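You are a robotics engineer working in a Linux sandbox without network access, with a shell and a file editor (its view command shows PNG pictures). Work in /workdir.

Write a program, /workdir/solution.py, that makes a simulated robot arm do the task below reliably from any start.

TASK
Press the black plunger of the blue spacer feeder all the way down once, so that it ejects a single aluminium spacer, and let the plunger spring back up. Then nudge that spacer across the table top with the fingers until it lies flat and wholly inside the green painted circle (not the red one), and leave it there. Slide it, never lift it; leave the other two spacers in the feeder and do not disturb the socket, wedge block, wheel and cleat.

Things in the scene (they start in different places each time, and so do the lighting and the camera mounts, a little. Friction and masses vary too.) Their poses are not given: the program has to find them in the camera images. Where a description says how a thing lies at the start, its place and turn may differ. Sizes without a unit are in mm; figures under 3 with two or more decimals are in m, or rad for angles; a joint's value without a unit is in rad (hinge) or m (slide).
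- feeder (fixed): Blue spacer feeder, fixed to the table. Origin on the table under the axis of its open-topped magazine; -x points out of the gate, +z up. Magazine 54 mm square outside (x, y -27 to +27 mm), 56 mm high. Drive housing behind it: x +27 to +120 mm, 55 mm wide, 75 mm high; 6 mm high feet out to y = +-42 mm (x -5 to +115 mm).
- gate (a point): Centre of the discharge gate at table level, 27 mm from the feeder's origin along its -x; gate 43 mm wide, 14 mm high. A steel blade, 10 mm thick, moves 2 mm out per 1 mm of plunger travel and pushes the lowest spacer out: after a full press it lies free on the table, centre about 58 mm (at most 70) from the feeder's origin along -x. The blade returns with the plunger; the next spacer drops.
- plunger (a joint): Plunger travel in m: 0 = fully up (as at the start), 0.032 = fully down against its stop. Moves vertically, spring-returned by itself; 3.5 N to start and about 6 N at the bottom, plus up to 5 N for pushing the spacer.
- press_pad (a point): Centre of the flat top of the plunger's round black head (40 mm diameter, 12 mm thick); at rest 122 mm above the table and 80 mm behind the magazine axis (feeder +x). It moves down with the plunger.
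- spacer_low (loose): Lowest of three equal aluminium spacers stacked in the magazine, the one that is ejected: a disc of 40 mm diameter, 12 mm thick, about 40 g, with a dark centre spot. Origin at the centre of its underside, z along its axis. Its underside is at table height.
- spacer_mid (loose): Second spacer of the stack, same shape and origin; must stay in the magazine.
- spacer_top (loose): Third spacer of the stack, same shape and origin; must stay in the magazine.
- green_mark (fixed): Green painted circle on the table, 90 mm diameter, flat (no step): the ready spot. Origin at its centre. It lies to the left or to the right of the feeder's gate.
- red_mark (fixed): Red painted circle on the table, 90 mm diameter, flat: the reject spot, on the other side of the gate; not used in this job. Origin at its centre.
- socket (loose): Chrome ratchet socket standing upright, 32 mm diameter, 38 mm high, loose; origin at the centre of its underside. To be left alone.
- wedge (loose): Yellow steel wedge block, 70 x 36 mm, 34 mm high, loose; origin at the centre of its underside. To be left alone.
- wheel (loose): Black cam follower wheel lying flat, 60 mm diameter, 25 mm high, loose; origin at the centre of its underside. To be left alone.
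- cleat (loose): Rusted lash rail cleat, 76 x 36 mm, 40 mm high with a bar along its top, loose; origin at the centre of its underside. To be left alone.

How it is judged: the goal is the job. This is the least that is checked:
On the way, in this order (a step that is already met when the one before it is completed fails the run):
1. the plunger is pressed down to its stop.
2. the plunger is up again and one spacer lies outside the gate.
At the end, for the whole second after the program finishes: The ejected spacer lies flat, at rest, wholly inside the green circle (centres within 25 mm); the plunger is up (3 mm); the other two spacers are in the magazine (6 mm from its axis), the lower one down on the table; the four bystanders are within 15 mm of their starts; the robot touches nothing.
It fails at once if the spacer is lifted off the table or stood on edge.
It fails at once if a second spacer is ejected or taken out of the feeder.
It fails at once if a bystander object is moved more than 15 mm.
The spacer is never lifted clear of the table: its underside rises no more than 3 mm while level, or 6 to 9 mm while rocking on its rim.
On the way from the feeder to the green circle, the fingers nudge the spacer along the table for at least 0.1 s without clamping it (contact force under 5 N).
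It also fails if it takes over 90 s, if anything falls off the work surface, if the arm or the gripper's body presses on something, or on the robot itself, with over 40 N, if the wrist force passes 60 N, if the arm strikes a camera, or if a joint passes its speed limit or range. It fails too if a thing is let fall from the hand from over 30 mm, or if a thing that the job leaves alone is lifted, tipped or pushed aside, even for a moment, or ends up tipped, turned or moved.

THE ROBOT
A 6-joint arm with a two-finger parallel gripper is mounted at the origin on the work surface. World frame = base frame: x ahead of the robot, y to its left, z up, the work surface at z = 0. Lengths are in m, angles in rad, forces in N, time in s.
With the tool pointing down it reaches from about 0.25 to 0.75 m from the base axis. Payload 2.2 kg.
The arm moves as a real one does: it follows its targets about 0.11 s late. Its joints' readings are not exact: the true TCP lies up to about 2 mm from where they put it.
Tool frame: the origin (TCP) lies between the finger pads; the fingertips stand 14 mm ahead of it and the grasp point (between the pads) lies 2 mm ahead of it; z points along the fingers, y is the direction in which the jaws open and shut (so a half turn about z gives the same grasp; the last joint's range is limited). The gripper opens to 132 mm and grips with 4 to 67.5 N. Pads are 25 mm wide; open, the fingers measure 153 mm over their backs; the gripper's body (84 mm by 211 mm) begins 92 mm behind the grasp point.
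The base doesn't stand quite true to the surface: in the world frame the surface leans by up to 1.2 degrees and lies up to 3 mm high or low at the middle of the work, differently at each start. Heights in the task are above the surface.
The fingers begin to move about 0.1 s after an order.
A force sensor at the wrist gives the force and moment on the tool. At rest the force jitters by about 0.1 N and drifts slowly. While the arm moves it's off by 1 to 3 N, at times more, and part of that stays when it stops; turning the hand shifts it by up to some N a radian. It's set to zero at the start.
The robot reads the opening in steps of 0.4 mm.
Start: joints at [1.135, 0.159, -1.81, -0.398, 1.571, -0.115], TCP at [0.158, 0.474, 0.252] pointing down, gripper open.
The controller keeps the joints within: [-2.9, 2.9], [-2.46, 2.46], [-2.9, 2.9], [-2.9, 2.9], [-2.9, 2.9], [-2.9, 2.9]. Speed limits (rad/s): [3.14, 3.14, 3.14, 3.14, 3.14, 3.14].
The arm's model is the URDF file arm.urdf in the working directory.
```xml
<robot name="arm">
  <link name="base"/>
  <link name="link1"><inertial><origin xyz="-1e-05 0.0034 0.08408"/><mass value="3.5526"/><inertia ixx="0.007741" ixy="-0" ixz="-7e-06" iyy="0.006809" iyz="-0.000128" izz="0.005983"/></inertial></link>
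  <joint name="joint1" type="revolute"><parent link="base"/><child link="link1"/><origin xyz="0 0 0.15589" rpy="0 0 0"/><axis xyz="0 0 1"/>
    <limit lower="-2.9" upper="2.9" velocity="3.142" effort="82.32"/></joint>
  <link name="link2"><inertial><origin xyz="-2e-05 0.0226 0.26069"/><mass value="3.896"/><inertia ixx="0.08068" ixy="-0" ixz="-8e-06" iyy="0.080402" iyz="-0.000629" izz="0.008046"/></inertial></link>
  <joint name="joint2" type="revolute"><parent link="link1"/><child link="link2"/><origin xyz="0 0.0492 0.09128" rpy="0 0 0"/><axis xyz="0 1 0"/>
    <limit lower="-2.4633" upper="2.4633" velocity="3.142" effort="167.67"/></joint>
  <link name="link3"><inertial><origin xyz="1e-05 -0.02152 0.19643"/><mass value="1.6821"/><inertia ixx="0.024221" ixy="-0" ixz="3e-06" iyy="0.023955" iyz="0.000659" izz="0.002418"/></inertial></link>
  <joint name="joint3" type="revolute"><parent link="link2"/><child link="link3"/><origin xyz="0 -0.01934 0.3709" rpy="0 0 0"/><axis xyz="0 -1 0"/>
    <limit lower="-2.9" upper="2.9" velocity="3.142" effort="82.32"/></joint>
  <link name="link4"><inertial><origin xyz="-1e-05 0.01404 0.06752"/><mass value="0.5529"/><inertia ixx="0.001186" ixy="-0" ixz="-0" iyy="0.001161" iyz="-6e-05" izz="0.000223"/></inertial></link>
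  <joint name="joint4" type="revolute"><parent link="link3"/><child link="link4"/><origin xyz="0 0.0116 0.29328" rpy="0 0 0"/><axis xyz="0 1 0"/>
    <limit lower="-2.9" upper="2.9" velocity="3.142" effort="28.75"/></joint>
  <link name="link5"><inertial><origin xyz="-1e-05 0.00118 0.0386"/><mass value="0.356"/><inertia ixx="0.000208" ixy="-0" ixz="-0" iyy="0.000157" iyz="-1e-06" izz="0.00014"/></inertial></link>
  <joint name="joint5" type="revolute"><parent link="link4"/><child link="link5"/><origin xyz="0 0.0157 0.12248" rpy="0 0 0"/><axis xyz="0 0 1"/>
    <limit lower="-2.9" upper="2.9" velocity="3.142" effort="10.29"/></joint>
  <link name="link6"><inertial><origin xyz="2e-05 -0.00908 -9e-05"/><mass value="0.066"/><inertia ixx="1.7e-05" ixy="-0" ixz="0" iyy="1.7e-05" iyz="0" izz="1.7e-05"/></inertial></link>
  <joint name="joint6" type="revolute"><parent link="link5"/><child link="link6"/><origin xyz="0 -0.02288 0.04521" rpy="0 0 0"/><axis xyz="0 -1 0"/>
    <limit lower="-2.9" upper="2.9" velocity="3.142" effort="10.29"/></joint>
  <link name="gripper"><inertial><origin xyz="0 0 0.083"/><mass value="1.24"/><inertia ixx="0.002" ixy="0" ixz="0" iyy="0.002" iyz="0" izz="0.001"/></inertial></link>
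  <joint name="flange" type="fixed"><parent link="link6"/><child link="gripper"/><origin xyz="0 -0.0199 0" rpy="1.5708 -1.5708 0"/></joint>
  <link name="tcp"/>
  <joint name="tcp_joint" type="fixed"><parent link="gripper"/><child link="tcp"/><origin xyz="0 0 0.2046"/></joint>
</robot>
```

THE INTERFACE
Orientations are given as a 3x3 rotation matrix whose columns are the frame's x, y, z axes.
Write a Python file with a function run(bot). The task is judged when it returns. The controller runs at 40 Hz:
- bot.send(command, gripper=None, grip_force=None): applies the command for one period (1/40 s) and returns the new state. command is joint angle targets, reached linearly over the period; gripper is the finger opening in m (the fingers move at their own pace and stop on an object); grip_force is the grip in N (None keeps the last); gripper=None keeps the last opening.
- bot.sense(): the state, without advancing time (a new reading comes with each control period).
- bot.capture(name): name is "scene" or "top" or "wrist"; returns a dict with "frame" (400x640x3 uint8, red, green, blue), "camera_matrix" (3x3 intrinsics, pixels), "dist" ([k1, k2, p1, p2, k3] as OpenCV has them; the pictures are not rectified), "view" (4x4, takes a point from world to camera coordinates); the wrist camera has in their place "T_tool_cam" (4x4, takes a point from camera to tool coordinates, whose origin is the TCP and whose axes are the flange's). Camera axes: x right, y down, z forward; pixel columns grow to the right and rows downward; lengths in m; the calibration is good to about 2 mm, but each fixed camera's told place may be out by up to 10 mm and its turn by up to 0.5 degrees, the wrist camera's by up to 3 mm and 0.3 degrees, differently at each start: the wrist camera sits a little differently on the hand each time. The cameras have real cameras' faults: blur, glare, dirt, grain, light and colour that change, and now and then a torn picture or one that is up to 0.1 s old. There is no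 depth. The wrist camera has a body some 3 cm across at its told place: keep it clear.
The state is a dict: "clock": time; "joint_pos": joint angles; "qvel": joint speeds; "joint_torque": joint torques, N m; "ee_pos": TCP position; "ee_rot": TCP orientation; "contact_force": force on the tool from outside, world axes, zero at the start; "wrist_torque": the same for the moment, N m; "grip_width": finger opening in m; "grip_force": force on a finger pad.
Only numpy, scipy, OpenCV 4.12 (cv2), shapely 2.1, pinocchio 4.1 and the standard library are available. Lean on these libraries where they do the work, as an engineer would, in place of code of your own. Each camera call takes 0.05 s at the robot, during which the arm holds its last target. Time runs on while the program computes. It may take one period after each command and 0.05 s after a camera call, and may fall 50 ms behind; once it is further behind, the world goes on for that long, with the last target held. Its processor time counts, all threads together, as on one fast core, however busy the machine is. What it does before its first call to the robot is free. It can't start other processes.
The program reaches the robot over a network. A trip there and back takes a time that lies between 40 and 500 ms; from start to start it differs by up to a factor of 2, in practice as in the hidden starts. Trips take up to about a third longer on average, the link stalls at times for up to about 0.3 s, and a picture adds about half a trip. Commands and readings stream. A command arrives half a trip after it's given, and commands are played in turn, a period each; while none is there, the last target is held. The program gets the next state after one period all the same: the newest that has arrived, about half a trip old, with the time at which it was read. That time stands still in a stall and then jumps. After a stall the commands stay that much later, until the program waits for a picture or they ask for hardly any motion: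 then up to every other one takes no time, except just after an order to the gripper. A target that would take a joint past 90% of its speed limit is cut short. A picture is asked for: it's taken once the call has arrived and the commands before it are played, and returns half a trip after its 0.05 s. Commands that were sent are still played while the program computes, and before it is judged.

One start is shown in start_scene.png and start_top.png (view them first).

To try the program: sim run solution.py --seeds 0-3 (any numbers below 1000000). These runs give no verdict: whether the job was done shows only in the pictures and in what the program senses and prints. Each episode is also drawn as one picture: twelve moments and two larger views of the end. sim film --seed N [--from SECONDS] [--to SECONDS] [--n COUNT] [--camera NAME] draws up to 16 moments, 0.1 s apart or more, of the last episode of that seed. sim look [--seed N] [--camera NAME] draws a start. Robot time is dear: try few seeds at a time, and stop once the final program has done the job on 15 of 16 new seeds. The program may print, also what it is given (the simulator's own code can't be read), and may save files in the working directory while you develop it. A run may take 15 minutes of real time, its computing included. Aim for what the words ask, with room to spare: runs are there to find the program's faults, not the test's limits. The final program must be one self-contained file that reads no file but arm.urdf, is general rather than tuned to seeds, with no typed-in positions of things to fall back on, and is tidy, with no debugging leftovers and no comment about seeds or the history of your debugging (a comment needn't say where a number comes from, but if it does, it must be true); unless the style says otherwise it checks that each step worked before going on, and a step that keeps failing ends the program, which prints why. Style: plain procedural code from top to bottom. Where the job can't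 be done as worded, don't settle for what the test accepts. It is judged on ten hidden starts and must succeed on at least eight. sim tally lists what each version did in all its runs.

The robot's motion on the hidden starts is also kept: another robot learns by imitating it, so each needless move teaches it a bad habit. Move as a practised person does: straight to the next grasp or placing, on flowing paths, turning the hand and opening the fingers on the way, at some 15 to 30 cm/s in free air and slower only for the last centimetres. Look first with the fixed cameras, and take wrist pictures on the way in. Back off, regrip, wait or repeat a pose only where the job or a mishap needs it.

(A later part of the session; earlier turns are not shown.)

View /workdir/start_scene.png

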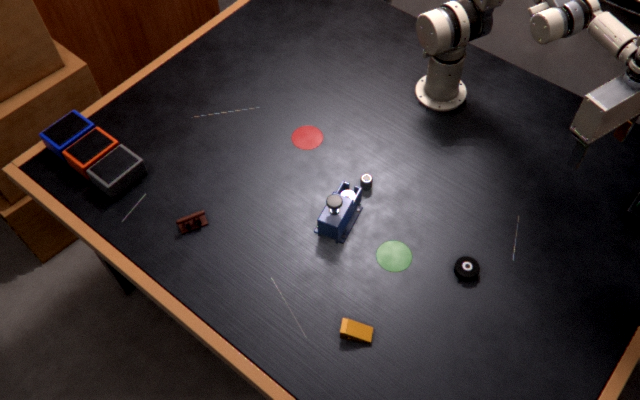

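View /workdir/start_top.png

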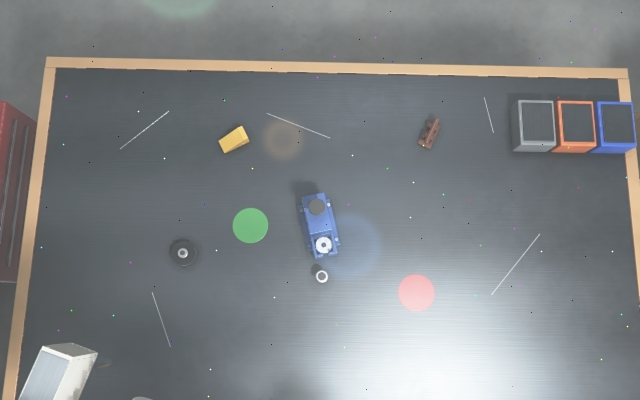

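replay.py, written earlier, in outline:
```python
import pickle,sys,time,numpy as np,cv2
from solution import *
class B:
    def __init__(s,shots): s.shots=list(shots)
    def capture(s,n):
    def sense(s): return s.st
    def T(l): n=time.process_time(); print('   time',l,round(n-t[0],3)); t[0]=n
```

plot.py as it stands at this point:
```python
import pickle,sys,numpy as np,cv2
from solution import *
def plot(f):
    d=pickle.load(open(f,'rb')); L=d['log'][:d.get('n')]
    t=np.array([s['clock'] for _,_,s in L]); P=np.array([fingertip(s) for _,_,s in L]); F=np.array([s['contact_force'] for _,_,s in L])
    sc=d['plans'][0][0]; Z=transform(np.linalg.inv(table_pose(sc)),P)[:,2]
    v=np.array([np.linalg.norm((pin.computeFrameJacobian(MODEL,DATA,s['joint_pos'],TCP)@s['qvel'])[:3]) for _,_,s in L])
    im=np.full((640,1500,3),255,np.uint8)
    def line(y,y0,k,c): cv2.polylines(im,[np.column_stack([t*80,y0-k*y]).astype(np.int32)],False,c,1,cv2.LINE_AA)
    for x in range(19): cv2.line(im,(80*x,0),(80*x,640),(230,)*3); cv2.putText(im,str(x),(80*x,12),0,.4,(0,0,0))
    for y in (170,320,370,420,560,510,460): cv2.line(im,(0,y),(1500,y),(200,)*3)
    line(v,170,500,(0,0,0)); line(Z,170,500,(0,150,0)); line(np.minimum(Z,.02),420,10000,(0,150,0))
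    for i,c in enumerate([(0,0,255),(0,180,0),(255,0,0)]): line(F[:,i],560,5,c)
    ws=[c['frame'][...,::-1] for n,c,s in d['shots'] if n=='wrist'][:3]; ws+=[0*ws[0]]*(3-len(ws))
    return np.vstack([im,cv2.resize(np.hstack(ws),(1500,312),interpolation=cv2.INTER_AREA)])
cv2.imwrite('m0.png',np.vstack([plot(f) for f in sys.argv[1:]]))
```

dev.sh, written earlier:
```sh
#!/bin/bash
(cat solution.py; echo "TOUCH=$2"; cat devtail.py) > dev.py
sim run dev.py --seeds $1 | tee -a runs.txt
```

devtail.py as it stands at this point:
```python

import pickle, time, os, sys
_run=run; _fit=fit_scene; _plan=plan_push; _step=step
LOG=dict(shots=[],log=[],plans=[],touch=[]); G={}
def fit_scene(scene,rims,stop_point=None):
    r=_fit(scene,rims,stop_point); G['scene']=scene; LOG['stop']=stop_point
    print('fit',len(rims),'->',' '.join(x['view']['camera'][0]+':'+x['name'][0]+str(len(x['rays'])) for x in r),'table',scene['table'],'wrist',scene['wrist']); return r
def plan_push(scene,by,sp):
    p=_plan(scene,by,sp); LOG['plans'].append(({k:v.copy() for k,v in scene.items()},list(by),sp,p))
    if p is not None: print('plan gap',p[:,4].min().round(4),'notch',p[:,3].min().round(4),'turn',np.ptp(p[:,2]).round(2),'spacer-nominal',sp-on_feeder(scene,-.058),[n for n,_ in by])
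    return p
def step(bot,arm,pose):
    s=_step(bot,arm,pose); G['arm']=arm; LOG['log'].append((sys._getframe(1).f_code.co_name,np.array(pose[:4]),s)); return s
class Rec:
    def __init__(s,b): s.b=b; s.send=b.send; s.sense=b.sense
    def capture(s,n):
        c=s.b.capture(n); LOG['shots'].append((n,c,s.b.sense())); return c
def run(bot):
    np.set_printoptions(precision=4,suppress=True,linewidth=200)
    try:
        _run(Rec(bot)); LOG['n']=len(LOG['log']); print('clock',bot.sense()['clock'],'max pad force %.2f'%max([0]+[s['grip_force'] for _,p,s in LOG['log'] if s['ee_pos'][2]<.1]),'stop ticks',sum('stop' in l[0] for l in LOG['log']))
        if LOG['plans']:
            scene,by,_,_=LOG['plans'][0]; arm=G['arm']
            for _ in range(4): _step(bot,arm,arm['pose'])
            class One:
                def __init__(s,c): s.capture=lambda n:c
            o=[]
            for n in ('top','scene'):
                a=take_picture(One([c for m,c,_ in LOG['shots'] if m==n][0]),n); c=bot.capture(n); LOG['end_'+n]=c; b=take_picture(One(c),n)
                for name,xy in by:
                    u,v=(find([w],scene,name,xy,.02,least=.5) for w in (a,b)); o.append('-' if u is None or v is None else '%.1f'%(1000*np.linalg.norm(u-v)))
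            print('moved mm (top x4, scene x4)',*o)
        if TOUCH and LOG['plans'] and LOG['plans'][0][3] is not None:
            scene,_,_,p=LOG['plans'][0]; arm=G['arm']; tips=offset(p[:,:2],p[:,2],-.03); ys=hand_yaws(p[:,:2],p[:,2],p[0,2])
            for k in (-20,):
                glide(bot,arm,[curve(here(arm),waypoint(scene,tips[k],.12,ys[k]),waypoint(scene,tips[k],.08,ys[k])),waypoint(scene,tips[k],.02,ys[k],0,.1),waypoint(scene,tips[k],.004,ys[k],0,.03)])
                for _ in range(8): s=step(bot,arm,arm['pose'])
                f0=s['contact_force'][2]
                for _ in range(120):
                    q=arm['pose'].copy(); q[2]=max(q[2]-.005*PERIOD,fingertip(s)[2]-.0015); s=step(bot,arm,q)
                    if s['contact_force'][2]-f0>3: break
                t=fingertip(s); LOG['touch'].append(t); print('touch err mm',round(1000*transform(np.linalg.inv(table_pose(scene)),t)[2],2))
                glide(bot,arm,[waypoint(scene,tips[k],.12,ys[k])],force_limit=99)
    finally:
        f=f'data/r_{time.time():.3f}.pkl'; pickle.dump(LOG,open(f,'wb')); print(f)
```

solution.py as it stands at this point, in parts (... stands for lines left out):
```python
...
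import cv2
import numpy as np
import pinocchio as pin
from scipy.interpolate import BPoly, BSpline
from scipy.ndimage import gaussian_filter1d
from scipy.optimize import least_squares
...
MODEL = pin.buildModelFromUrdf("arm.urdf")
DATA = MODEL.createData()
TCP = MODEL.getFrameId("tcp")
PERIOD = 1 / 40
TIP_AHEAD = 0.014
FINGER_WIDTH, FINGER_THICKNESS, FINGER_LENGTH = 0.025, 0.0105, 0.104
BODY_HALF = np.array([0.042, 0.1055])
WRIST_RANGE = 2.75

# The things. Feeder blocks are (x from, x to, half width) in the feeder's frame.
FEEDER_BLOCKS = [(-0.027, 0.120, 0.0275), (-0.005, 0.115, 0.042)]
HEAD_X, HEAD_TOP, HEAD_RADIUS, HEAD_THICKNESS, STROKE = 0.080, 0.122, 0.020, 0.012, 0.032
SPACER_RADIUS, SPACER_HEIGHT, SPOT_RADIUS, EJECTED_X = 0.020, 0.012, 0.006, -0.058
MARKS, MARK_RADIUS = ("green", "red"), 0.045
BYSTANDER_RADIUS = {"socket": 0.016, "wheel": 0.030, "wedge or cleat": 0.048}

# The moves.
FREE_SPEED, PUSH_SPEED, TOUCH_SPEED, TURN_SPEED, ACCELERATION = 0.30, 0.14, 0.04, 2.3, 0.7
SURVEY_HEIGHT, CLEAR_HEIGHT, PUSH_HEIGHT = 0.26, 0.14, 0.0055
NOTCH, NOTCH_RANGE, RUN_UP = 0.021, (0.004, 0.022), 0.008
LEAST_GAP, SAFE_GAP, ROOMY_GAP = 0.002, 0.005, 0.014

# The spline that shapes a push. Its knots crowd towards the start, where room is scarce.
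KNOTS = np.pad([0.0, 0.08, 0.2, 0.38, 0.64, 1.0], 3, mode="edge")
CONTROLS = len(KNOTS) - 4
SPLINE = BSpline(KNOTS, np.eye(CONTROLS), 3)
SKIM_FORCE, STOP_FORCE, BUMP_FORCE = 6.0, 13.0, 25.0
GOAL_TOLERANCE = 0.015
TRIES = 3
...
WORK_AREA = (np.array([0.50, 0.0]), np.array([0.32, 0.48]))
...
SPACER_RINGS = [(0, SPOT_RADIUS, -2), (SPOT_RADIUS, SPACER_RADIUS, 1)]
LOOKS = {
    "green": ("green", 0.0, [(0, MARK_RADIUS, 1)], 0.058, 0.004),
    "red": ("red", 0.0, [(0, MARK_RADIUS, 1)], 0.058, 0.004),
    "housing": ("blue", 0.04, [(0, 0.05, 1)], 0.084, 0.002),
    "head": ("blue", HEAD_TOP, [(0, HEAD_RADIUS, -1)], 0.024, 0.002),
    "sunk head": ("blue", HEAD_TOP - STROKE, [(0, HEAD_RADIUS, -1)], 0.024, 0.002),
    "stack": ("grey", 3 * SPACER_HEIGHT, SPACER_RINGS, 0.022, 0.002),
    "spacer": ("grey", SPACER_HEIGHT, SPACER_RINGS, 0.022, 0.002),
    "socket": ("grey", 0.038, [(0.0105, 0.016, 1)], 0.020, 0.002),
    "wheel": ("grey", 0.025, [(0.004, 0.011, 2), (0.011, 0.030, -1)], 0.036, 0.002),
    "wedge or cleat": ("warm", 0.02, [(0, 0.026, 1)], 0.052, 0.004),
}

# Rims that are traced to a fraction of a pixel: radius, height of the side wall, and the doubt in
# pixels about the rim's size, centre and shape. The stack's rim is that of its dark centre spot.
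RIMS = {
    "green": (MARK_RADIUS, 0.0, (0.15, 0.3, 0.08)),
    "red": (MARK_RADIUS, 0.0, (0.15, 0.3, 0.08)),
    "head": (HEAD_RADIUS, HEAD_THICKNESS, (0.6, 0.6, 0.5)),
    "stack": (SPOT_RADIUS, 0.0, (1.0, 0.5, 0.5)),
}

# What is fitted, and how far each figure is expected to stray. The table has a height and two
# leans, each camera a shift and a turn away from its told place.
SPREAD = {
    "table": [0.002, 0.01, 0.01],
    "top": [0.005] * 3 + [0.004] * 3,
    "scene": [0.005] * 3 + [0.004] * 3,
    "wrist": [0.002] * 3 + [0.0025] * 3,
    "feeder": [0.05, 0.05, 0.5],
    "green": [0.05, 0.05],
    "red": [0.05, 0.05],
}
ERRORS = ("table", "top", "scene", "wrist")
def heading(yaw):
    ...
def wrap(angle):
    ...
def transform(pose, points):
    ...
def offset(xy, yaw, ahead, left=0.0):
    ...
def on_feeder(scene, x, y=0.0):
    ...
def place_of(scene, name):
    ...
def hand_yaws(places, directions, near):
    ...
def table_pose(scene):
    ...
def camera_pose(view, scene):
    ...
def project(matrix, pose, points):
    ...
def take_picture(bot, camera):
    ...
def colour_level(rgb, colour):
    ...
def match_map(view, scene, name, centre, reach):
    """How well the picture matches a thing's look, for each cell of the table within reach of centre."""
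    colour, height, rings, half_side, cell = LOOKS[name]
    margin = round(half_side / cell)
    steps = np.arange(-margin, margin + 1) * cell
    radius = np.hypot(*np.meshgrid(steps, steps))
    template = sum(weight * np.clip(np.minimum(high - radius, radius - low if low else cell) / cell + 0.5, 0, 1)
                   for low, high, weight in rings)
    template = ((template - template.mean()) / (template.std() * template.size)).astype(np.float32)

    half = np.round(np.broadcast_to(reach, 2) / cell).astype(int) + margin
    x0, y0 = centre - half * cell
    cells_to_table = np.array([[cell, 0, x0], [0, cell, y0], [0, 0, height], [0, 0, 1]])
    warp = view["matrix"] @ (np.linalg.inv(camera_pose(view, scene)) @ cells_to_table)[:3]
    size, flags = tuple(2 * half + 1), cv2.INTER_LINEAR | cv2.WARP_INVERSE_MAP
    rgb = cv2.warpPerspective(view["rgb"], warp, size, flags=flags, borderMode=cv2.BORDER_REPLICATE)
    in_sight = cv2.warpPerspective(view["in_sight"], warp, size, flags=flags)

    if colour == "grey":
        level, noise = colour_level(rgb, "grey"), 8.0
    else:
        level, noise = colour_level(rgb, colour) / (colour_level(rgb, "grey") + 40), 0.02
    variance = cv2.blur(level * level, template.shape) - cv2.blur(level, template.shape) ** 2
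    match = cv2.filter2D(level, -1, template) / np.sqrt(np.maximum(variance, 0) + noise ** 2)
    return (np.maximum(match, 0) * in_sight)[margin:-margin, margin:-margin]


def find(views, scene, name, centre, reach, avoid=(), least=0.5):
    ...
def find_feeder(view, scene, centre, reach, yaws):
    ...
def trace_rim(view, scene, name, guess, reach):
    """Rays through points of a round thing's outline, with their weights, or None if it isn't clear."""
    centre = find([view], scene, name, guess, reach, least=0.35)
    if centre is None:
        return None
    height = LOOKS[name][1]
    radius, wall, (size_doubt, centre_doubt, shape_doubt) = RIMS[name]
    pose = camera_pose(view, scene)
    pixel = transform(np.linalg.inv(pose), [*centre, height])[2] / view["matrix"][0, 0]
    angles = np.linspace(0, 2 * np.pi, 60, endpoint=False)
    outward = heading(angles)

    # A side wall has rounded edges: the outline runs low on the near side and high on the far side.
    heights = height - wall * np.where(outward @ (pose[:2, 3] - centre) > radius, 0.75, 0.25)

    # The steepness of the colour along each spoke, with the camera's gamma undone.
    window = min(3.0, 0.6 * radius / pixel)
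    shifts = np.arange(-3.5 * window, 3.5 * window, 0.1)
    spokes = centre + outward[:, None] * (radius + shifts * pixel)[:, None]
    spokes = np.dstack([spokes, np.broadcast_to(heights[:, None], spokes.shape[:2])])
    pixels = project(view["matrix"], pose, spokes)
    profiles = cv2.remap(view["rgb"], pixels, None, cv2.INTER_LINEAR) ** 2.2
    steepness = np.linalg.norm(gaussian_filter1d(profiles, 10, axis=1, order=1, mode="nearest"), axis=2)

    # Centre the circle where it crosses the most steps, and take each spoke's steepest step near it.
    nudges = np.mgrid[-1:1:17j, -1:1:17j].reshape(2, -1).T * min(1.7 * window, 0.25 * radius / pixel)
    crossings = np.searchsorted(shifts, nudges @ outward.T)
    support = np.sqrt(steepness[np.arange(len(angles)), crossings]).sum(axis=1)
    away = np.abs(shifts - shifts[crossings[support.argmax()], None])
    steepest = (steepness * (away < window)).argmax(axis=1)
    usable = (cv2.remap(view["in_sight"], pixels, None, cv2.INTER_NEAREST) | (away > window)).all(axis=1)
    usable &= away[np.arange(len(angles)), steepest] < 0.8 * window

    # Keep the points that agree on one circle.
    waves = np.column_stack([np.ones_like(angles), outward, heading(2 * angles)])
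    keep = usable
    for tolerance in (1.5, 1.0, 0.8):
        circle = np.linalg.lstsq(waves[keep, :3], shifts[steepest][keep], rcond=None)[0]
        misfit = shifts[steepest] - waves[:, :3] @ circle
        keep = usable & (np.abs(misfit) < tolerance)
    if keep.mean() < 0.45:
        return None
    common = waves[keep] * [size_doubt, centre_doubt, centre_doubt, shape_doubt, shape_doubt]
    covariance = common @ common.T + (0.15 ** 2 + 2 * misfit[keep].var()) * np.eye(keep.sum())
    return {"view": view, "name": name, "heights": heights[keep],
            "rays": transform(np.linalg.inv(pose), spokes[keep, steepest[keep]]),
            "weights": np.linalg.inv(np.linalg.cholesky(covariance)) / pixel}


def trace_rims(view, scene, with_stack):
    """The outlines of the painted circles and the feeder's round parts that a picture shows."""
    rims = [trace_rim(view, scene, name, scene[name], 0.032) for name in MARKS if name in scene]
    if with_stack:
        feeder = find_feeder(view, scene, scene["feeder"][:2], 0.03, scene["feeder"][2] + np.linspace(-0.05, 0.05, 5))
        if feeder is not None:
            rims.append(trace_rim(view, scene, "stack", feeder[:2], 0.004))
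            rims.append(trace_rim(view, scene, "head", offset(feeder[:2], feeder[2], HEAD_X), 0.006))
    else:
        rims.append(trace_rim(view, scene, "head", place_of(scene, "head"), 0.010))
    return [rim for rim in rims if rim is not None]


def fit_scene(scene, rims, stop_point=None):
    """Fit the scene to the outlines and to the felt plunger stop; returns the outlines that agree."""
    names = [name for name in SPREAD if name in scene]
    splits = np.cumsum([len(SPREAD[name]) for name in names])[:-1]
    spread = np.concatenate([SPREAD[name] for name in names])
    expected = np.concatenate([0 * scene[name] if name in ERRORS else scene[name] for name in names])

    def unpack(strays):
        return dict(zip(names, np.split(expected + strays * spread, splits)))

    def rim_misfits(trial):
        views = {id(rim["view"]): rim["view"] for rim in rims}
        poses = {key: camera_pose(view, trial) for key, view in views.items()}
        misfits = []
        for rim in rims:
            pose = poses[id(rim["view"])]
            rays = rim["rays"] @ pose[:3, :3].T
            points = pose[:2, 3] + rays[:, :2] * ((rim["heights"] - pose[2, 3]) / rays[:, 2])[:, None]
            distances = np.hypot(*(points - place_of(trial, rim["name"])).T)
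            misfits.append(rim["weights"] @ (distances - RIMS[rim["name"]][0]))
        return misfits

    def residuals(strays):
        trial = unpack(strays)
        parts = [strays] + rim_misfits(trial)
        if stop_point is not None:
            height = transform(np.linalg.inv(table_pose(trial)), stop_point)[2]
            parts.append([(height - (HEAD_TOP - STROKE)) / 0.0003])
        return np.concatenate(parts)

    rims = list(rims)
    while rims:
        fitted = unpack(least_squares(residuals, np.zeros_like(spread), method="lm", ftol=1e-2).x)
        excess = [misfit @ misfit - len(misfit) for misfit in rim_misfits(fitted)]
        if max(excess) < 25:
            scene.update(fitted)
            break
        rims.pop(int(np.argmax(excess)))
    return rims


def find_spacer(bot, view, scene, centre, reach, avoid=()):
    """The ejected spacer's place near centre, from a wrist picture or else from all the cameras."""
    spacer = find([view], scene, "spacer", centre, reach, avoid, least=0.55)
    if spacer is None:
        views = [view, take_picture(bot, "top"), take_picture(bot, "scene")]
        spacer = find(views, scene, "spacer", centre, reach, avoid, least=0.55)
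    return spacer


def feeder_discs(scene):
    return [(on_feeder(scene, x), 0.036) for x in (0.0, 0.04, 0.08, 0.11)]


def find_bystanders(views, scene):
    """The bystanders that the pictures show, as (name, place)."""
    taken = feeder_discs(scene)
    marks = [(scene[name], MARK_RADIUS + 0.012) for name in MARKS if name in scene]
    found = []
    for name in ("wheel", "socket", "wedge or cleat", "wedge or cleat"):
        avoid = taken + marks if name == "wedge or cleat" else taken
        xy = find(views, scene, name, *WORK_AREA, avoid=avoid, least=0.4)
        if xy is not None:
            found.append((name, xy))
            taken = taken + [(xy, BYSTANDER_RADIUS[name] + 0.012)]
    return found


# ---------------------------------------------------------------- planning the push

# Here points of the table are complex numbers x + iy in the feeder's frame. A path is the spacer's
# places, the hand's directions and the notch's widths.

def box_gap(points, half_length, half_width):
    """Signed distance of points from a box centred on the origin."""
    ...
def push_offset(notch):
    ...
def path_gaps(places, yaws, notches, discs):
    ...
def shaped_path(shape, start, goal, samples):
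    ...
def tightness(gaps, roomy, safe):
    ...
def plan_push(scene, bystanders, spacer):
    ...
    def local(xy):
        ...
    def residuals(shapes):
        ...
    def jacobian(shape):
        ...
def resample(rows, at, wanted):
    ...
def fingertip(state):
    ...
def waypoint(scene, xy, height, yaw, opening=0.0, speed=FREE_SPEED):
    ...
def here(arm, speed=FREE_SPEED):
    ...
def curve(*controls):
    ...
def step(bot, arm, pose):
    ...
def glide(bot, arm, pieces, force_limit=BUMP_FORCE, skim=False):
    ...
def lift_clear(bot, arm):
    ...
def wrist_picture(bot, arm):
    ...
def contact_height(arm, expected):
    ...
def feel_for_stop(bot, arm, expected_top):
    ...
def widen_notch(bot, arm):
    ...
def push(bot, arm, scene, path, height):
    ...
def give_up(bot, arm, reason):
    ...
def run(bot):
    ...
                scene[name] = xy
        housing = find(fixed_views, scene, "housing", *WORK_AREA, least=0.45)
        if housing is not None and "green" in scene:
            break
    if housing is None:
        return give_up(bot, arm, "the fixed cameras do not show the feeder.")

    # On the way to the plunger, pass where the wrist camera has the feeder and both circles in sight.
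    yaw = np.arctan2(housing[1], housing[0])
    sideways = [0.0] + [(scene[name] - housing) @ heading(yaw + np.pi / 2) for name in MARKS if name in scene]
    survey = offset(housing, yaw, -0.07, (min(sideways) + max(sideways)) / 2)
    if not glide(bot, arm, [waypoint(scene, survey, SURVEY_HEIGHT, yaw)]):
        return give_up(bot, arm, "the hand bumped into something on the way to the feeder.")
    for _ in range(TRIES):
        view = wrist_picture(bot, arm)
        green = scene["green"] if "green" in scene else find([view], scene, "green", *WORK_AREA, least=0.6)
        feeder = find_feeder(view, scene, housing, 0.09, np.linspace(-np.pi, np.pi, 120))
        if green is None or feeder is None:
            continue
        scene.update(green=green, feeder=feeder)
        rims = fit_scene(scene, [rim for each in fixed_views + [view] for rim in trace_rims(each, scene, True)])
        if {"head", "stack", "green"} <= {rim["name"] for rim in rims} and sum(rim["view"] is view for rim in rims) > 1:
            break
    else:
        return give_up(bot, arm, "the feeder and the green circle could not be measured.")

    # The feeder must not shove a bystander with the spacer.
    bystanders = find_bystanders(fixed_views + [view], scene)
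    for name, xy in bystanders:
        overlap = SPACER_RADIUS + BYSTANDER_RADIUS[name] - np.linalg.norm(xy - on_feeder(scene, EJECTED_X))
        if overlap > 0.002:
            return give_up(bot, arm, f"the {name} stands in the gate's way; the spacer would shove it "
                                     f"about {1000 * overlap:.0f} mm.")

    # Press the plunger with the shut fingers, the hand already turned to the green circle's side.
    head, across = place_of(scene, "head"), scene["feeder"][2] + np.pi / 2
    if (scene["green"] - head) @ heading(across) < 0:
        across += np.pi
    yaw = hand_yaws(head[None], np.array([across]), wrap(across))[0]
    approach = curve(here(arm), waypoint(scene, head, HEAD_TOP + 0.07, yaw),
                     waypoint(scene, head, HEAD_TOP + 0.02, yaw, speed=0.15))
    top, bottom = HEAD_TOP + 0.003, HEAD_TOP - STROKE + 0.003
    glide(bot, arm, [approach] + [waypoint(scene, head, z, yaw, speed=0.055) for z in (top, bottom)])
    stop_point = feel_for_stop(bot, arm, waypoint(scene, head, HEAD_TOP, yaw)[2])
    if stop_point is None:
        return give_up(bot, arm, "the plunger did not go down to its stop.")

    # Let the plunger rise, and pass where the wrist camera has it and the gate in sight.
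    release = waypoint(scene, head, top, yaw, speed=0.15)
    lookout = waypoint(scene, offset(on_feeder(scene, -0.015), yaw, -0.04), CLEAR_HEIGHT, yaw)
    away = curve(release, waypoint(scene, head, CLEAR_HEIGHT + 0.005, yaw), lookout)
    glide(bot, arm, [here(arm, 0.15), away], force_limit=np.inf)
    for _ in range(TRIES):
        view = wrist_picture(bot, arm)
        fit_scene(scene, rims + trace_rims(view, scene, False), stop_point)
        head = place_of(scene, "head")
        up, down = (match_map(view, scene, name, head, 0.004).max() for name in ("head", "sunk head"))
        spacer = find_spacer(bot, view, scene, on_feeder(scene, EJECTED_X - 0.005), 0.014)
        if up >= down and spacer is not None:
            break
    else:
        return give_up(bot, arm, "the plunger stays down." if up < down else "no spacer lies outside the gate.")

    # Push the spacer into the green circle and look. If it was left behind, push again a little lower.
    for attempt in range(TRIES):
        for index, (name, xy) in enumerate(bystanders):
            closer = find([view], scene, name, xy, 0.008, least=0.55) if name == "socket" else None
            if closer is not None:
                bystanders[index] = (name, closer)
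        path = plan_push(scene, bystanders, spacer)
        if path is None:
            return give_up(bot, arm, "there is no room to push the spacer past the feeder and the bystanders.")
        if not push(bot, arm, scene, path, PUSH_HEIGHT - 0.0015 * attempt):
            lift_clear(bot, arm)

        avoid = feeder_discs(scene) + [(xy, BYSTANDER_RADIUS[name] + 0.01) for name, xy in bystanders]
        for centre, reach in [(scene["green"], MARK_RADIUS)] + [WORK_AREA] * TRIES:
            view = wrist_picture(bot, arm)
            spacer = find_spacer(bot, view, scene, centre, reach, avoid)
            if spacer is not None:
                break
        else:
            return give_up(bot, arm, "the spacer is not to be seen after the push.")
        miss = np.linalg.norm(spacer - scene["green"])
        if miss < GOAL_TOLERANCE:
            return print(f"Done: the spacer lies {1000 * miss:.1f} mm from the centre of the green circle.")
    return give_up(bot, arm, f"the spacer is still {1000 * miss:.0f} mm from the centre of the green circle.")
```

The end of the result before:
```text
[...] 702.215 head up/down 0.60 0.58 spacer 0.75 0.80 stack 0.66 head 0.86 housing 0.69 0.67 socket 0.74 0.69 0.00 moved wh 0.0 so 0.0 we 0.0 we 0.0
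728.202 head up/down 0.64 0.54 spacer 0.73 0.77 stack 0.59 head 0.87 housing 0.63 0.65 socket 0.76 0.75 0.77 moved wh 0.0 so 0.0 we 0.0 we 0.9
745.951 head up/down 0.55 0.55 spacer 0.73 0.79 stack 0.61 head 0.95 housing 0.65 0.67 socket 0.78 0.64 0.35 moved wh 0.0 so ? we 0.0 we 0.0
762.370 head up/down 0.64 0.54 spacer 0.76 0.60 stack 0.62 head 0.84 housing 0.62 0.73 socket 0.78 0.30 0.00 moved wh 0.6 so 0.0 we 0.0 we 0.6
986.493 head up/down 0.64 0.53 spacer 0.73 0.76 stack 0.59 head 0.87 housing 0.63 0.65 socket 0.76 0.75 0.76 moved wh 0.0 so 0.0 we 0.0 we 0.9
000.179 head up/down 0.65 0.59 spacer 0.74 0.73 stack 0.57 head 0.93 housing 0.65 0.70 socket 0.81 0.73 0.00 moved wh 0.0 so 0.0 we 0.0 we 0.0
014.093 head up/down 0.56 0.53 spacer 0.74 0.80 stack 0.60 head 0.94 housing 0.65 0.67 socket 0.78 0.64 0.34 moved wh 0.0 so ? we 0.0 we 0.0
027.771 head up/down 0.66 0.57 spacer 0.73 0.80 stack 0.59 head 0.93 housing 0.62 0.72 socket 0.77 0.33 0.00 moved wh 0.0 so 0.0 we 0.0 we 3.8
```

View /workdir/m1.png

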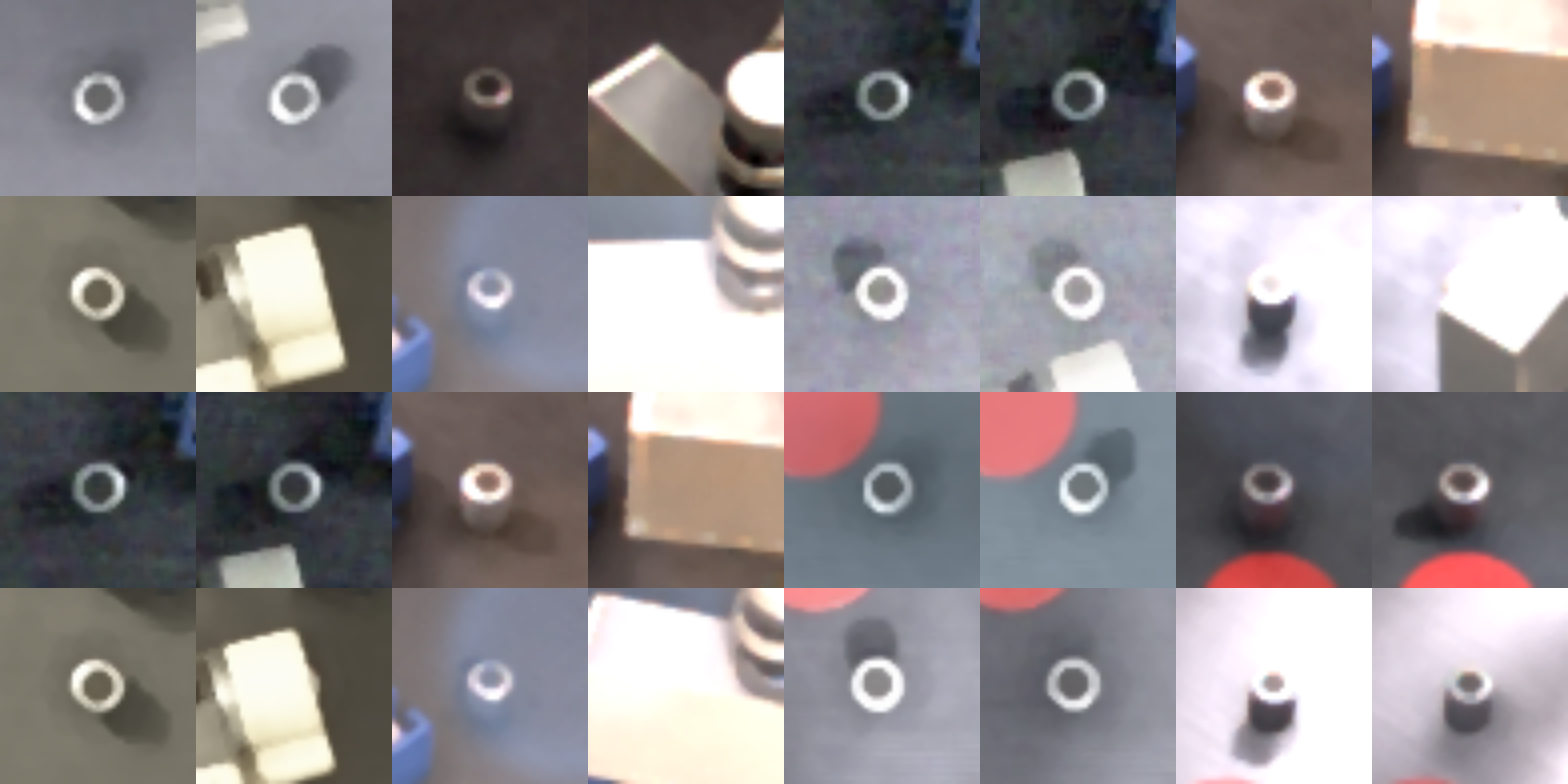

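```bash
cd /workdir; python3 - <<'E'
s=open('solution.py').read()
def rep(a,b):
    global s
    assert s.count(a)==1,a
    s=s.replace(a,b)
rep('''    "stack": (SPOT_RADIUS''','''    "sunk head": (HEAD_RADIUS, HEAD_THICKNESS, (0.6, 0.6, 0.5)),
    "stack": (SPOT_RADIUS''')
rep('"wedge or cleat": 0.048','"wedge or cleat": 0.055')
rep('colour_level(rgb, "grey"), 8.0','colour_level(rgb, "grey"), 6.0')
s=s.replace("avoid, least=0.55)","avoid, least=0.47)")
a=s.index("def find_bystanders"); b=s.index("# ---------------------------------------------------------------- planning")
s=s[:a]+'''def taken_discs(scene, bystanders):
    """Discs that cover the feeder and the bystanders, where nothing else is to be looked for."""
    discs = [(on_feeder(scene, x), 0.036) for x in (0.0, 0.04, 0.08, 0.11)]
    return discs + [(xy, BYSTANDER_RADIUS[name] + 0.01) for name, xy in bystanders]


def find_big_bystanders(views, scene):
    """The wheel, the wedge and the cleat as (name, place), as far as the pictures show them."""
    marks = [(scene[name], MARK_RADIUS + 0.012) for name in MARKS if name in scene]
    found = []
    for name, avoid in (("wheel", []), ("wedge or cleat", marks), ("wedge or cleat", marks)):
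        xy = find(views, scene, name, *WORK_AREA, avoid + taken_discs(scene, found), least=0.4)
        if xy is not None:
            found.append((name, xy))
    return found


def add_socket(views, scene, others):
    """The other bystanders and the socket, its place taken from the newest picture if that shows it."""
    wheels = [(name, xy) for name, xy in others if name == "wheel"]
    xy = find(views, scene, "socket", *WORK_AREA, taken_discs(scene, wheels), least=0.4)
    if xy is None:
        return others
    closer = find(views[-1:], scene, "socket", xy, 0.008, least=0.55)
    return others + [("socket", xy if closer is None else closer)]


'''+s[b:]
a=s.index("def feeder_discs"); b=s.index("def taken_discs"); s=s[:a]+s[b:]
a=s.index("    # On the way to the plunger, pass")
s=s[:a]+'''    # On the way to the plunger, pass where the wrist camera has the feeder and both circles in sight.
    outward = np.arctan2(housing[1], housing[0])
    sideways = [0.0] + [(scene[name] - housing) @ heading(outward + np.pi / 2) for name in MARKS if name in scene]
    survey = offset(housing, outward, -0.07, (min(sideways) + max(sideways)) / 2)
    if not glide(bot, arm, [waypoint(scene, survey, SURVEY_HEIGHT, outward)]):
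        return give_up(bot, arm, "the hand bumped into something on the way to the feeder.")
    for attempt in range(TRIES):
        view = wrist_picture(bot, arm)
        views = fixed_views + [view]
        green = find(views, scene, "green", *WORK_AREA, least=0.6)
        feeder = find_feeder(views[attempt - 1], scene, housing, 0.09, np.linspace(-np.pi, np.pi, 120))
        if green is None or feeder is None:
            continue
        scene.update(green=green, feeder=feeder)
        rims = fit_scene(scene, [rim for each in views for rim in trace_marks(each, scene) + trace_feeder(each, scene)])
        if {"head", "stack", "green"} <= {rim["name"] for rim in rims} and sum(rim["view"] is view for rim in rims) > 1:
            break
    else:
        return give_up(bot, arm, "the feeder and the green circle could not be measured.")

    # The feeder must not shove a bystander with the spacer.
    big_bystanders = find_big_bystanders(views, scene)
    for name, xy in add_socket(views, scene, big_bystanders):
        overlap = SPACER_RADIUS + BYSTANDER_RADIUS[name] - np.linalg.norm(xy - on_feeder(scene, EJECTED_X))
        if overlap > 0.003:
            return give_up(bot, arm, f"the {name} stands in front of the gate; the spacer would shove it "
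                                     f"about {1000 * overlap:.0f} mm.")

    # Press the plunger with the shut fingers, the hand already turned to the green circle's side.
    head, across = place_of(scene, "head"), scene["feeder"][2] + np.pi / 2
    if (scene["green"] - head) @ heading(across) < 0:
        across += np.pi
    yaw = hand_yaws(head[None], np.array([across]), wrap(across))[0]
    approach = curve(here(arm), waypoint(scene, head, HEAD_TOP + 0.07, yaw),
                     waypoint(scene, head, HEAD_TOP + 0.02, yaw, speed=0.15))
    stroke = [waypoint(scene, head, HEAD_TOP + 0.003 - travel, yaw, speed=PRESS_SPEED) for travel in (0.0, STROKE)]
    glide(bot, arm, [approach] + stroke)
    stop_point = feel_for_stop(bot, arm, waypoint(scene, head, HEAD_TOP, yaw)[2])
    if stop_point is None:
        return give_up(bot, arm, "the plunger did not go down to its stop.")

    # Let the plunger rise, and pass where the wrist camera has it and the gate in sight.
    lookout = offset(on_feeder(scene, -0.015), yaw, -0.04)
    away = curve(waypoint(scene, head, HEAD_TOP + 0.003, yaw, speed=0.15),
                 waypoint(scene, head, CLEAR_HEIGHT + 0.005, yaw), waypoint(scene, lookout, CLEAR_HEIGHT, yaw))
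    glide(bot, arm, [here(arm, 0.15), away], force_limit=np.inf)
    for _ in range(TRIES):
        view = wrist_picture(bot, arm)
        head_up = trace_rim(view, scene, "head", head, 0.008)
        head_down = not head_up and trace_rim(view, scene, "sunk head", head, 0.004)
        fit_scene(scene, rims + trace_marks(view, scene) + head_up, stop_point)
        spacer = find_spacer(bot, view, scene, on_feeder(scene, EJECTED_X - 0.005), 0.014)
        if not head_down and spacer is not None:
            break
    else:
        return give_up(bot, arm, "the plunger stays down." if head_down else "no spacer lies outside the gate.")

    # Push the spacer into the green circle and look. If it was left behind, push again a little lower.
    for attempt in range(TRIES):
        bystanders = add_socket(views + [view], scene, big_bystanders)
        path = plan_push(scene, bystanders, spacer)
        if path is None:
            return give_up(bot, arm, "there is no room to push the spacer past the feeder and the bystanders.")
        if not push(bot, arm, scene, path, PUSH_HEIGHT - 0.0015 * attempt):
            lift_clear(bot, arm)

        taken = taken_discs(scene, bystanders)
        view = wrist_picture(bot, arm)
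        spacer = find_spacer(bot, view, scene, scene["green"], MARK_RADIUS, taken)
        if spacer is None:
            overview = offset(path[len(path) // 2, :2], outward, -0.04)
            rise = here(arm) + [0, 0, CLEAR_HEIGHT, 0, 0, 0]
            glide(bot, arm, [curve(here(arm), rise, waypoint(scene, overview, SURVEY_HEIGHT, outward))])
            view = wrist_picture(bot, arm)
            spacer = find_spacer(bot, view, scene, *WORK_AREA, taken)
        if spacer is None:
            return give_up(bot, arm, "the spacer is not to be seen after the push.")
        miss = np.linalg.norm(spacer - scene["green"])
        if miss < GOAL_TOLERANCE:
            print(f"Done: the spacer lies {1000 * miss:.1f} mm from the centre of the green circle.")
            return None
    return give_up(bot, arm, f"the spacer is still {1000 * miss:.0f} mm from the centre of the green circle.")
'''
rep("FREE_SPEED, PUSH_SPEED, TOUCH_SPEED, TURN_SPEED, ACCELERATION = 0.30, 0.14, 0.04, 2.3, 0.7","FREE_SPEED, PUSH_SPEED, PRESS_SPEED, TOUCH_SPEED = 0.30, 0.14, 0.055, 0.04\nTURN_SPEED, ACCELERATION = 2.3, 0.7")
a=s.index("def trace_rims"); b=s.index("def fit_scene")
s=s[:a]+'''def trace_marks(view, scene):
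    return [rim for name in MARKS if name in scene for rim in trace_rim(view, scene, name, scene[name], 0.032)]


def trace_feeder(view, scene):
    """The outlines of the full stack and the plunger's head, as far as a picture shows them."""
    feeder = find_feeder(view, scene, scene["feeder"][:2], 0.03, scene["feeder"][2] + np.linspace(-0.1, 0.1, 7))
    if feeder is None:
        return []
    head = offset(feeder[:2], feeder[2], HEAD_X)
    return trace_rim(view, scene, "stack", feeder[:2], 0.004) + trace_rim(view, scene, "head", head, 0.006)


'''+s[b:]
rep('''    """Rays through points of a round thing's outline, with their weights, or None if it isn't clear."""
    centre = find([view], scene, name, guess, reach, least=0.35)
    if centre is None:
        return None''','''    """A list of one traced outline (rays through its points, and their weights); empty if it isn't clear."""
    centre = find([view], scene, name, guess, reach, least=0.35)
    if centre is None:
        return []''')
rep('''    if keep.mean() < 0.45:
        return None''','''    if keep.mean() < 0.45:
        return []''')
rep('''    return {"view": view, "name": name, "heights": heights[keep],
            "rays": transform(np.linalg.inv(pose), spokes[keep, steepest[keep]]),
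            "weights": np.linalg.inv(np.linalg.cholesky(covariance)) / pixel}''','''    return [{"view": view, "name": name, "heights": heights[keep],
             "rays": transform(np.linalg.inv(pose), spokes[keep, steepest[keep]]),
             "weights": np.linalg.inv(np.linalg.cholesky(covariance)) / pixel}]''')
open('solution.py','w').write(s)
t=open('devtail.py').read()
a=t.index("            class One"); b=t.index("        if TOUCH and")
t=t[:a]+"""            if dict(by).get('socket') is not None and np.linalg.norm(dict(by)['socket']-LOG['plans'][0][2])<.06:
                glide(bot,arm,[curve(here(arm),here(arm)+[0,0,.2,0,0,0],waypoint(scene,np.array([.35,.38]),.25,arm['pose'][3]))])
            for n in ('top','scene'): LOG['end_'+n]=bot.capture(n)
"""+t[b:]
t=t.replace("if TOUCH and","if TOUCH==1 and")+"""
if TOUCH==2:
    _push=push
    def push(bot,arm,scene,path,height):
        first=not G.get('pushed'); G['pushed']=1
        return _push(bot,arm,scene,path[:90] if first else path,height)
"""
open('devtail.py','w').write(t)
E
cat > t14.py <<'E'
import pickle,glob
from replay import *
for f in sorted(glob.glob('old/r_*')+glob.glob('data/r_*')):
    d=pickle.load(open(f,'rb')); sc=d['plans'][0][0]; w=[take_picture(B([sh]),sh[0]) for sh in d['shots'] if sh[0]=='wrist']; h=place_of(sc,'head')
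    print([[len(r['rays']) for r in trace_rim(w[1],sc,n,h,rr)] for n,rr in (('head',.008),('sunk head',.004))],end=' ')
E
python3 t14.py; echo; python3 -m pyflakes solution.py 2>/dev/null; ./dev.sh 5 2; ./dev.sh 29 0
```

```text
[[44], []] [[43], []] [[39], []] [[41], []] [[34], []] [[38], []] [[43], []] [[41], []] [[40], []] [[48], []] [[30], []] [[45], []] [[41], []] [[36], []] 
seed 5: ran (22.98 s, 0.43 s of it while the program computed)
  peaks (forces smoothed over 0.04 s; joint_speed as a share of its limit): {'wrist_N': 25.6, 'joint_speed': 0.7}
  printed:
    fit 12 -> t:g60 t:r60 t:s60 t:h45 s:g60 s:r60 s:s47 s:h33 w:g43 w:r60 w:s60 w:h49 table [-0.0022  0.0105  0.0041] wrist [ 0.0001  0.0003 -0.0009 -0.0018  0.0008 -0.002 ]
    fit 13 -> t:g60 t:r60 t:s60 t:h45 s:g60 s:r60 s:s47 s:h33 w:g43 w:r60 w:s60 w:h49 w:h37 table [-0.0014  0.0103  0.0029] wrist [-0.0003  0.0011 -0.0011 -0.0021  0.0008 -0.002 ]
    plan gap 0.0122 notch 0.0207 turn 0.16 spacer-nominal [-0.0013  0.0005] ['wheel', 'wedge or cleat', 'wedge or cleat', 'socket']
    plan gap 0.0442 notch 0.021 turn 0.0 spacer-nominal [0.0026 0.1221] ['wheel', 'wedge or cleat', 'wedge or cleat', 'socket']
    Done: the spacer lies 0.3 mm from the centre of the green circle.
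    clock 20.9083 max pad force 0.15 stop ticks 16
    data/r_1799216187.928.pkl
seed 5 drawn, picture: /workdir/pics/film_17_5.png
1 run
seed 29: ran (19.14 s, 0.62 s of it while the program computed)
  peaks (forces smoothed over 0.04 s; joint_speed as a share of its limit): {'wrist_N': 35.88, 'joint_speed': 0.61}
  printed:
    fit 12 -> t:g60 t:r60 t:s60 t:h54 s:g60 s:r60 s:s60 s:h48 w:g57 w:r60 w:s60 w:h44 table [ 0.0003 -0.0218  0.0033] wrist [ 0.0007 -0.0012  0.0023  0.0002 -0.0005  0.0006]
    fit 13 -> t:g60 t:r60 t:s60 t:h54 s:g60 s:r60 s:s60 s:h48 w:g57 w:r60 w:s60 w:h44 w:h33 table [ 0.0026 -0.0225  0.0008] wrist [ 0.0008 -0.0022  0.0005  0.0006 -0.0003  0.0005]
    plan gap 0.0003 notch 0.004 turn 1.03 spacer-nominal [-0.0012  0.0002] ['wheel', 'wedge or cleat', 'wedge or cleat', 'socket']
    Done: the spacer lies 2.1 mm from the centre of the green circle.
    clock 15.275 max pad force 0.09 stop ticks 14
    data/r_1799216202.306.pkl
seed 29 drawn, picture: /workdir/pics/film_18_29.png
1 run
```

```bash
cd /workdir; python3 audit.py data/r_1799216187.928.pkl data/r_1799216202.306.pkl; python3 plot.py data/r_1799216202.306.pkl; python3 - <<'E'
import pickle
from solution import *
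d=pickle.load(open('data/r_1799216202.306.pkl','rb')); L=d['log']; k=[i for i,l in enumerate(L) if 'stop' in l[0]]
for t,p,s in L[k[0]-24:k[-1]+14]: print(t[:5],round(s['clock'],3),round(p[2]*1000,1),round(fingertip(s)[2]*1000,1),s['contact_force'].round(1))
E
```

View /workdir/m0.png

```text
187.928 head up/down 0.59 0.57 spacer 0.75 0.77 stack 0.60 head 0.92 housing 0.66 0.64 socket 0.77 0.70 0.50 moved wh 0.0 we 0.0 we 0.0 so 0.0
202.306 head up/down 0.57 0.56 spacer 0.74 0.79 stack 0.61 head 0.95 housing 0.65 0.67 socket 0.79 0.64 0.45 moved wh 0.0 we 0.0 we 0.0 so 0.0
glide 5.417 120.0 144.9 [ 0.5  1.2 -0.1]
glide 5.442 118.6 141.6 [ 0.4  0.8 -0.9]
glide 5.467 117.3 138.4 [-0.9  0.9 -0.9]
glide 5.483 115.9 136.5 [-0.2  1.3 -0.7]
glide 5.517 114.5 133.2 [ 0.6  1.5 -0.7]
glide 5.542 113.1 131.0 [ 0.2  0.1 -0.4]
glide 5.558 111.8 129.7 [ 0.9 -0.3 -0.3]
glide 5.6 110.4 126.8 [-0.1  0.  -0.1]
glide 5.617 109.0 125.8 [-0.   0.6 -0.7]
glide 5.642 107.6 124.4 [0.3 0.5 1.1]
glide 5.675 106.3 122.7 [-1.7  0.8  3.6]
glide 5.692 104.9 121.8 [-1.4  1.1  4.8]
glide 5.717 103.5 120.5 [-1.7  0.8  4.6]
glide 5.733 102.1 119.6 [-1.2  0.6  3.9]
glide 5.775 100.8 117.4 [0.  0.8 5.4]
glide 5.8 99.4 116.0 [0.4 1.2 5.1]
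glide 5.825 98.0 114.6 [0.7 0.9 5.1]
glide 5.842 96.7 113.6 [0.5 1.2 5.1]
glide 5.858 95.5 112.7 [0.7 1.  4.9]
glide 5.892 94.6 110.8 [1.4 2.  4.9]
glide 5.925 94.0 108.9 [2.2 2.  5.2]
glide 5.95 93.6 107.4 [3.  2.3 5.1]
glide 5.975 93.4 106.0 [2.6 1.5 5.5]
glide 5.992 93.4 105.1 [2.  1.2 5.4]
feel_ 6.008 92.6 104.2 [2.1 1.2 4.9]
feel_ 6.042 91.9 102.4 [2.  2.1 5.7]
feel_ 6.058 91.1 101.6 [2.  2.5 6.2]
feel_ 6.092 90.4 99.9 [2.2 1.7 5.4]
feel_ 6.117 89.6 98.7 [2.1 1.9 5.1]
feel_ 6.15 89.2 97.3 [3.1 1.4 4.7]
feel_ 6.167 89.2 96.7 [3.4 2.  4.9]
feel_ 6.192 89.2 95.9 [3.7 1.3 4.9]
feel_ 6.225 89.2 95.2 [3.5 1.8 5.1]
feel_ 6.25 89.2 94.8 [3.2 1.7 5.6]
feel_ 6.275 89.2 94.4 [2.7 2.2 5.5]
feel_ 6.292 89.2 94.1 [2.6 1.7 5.5]
feel_ 6.325 89.2 93.3 [2.6 1.8 5.9]
feel_ 6.35 89.2 92.8 [-1.2  2.6 15.2]
glide 6.375 89.3 92.6 [-10.7   3.6  27.4]
glide 6.392 89.4 92.6 [-14.1   3.7  30.7]
glide 6.417 89.8 92.6 [-15.    3.6  31.6]
glide 6.442 90.5 92.6 [-15.2   3.9  31.8]
glide 6.475 91.5 92.6 [-15.6   3.6  32.1]
glide 6.5 93.0 92.6 [-15.7   3.9  32.3]
glide 6.525 95.0 92.6 [-16.    3.8  32.2]
glide 6.542 97.4 92.6 [-15.8   3.8  32.2]
glide 6.575 100.2 92.6 [-15.8   3.9  32.5]
glide 6.592 103.4 92.6 [-15.8   3.8  32.4]
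glide 6.625 107.0 92.6 [-15.9   3.8  32.5]
glide 6.65 110.6 92.6 [-15.9   3.8  32.3]
glide 6.675 114.3 92.6 [-16.    3.8  32.2]
```

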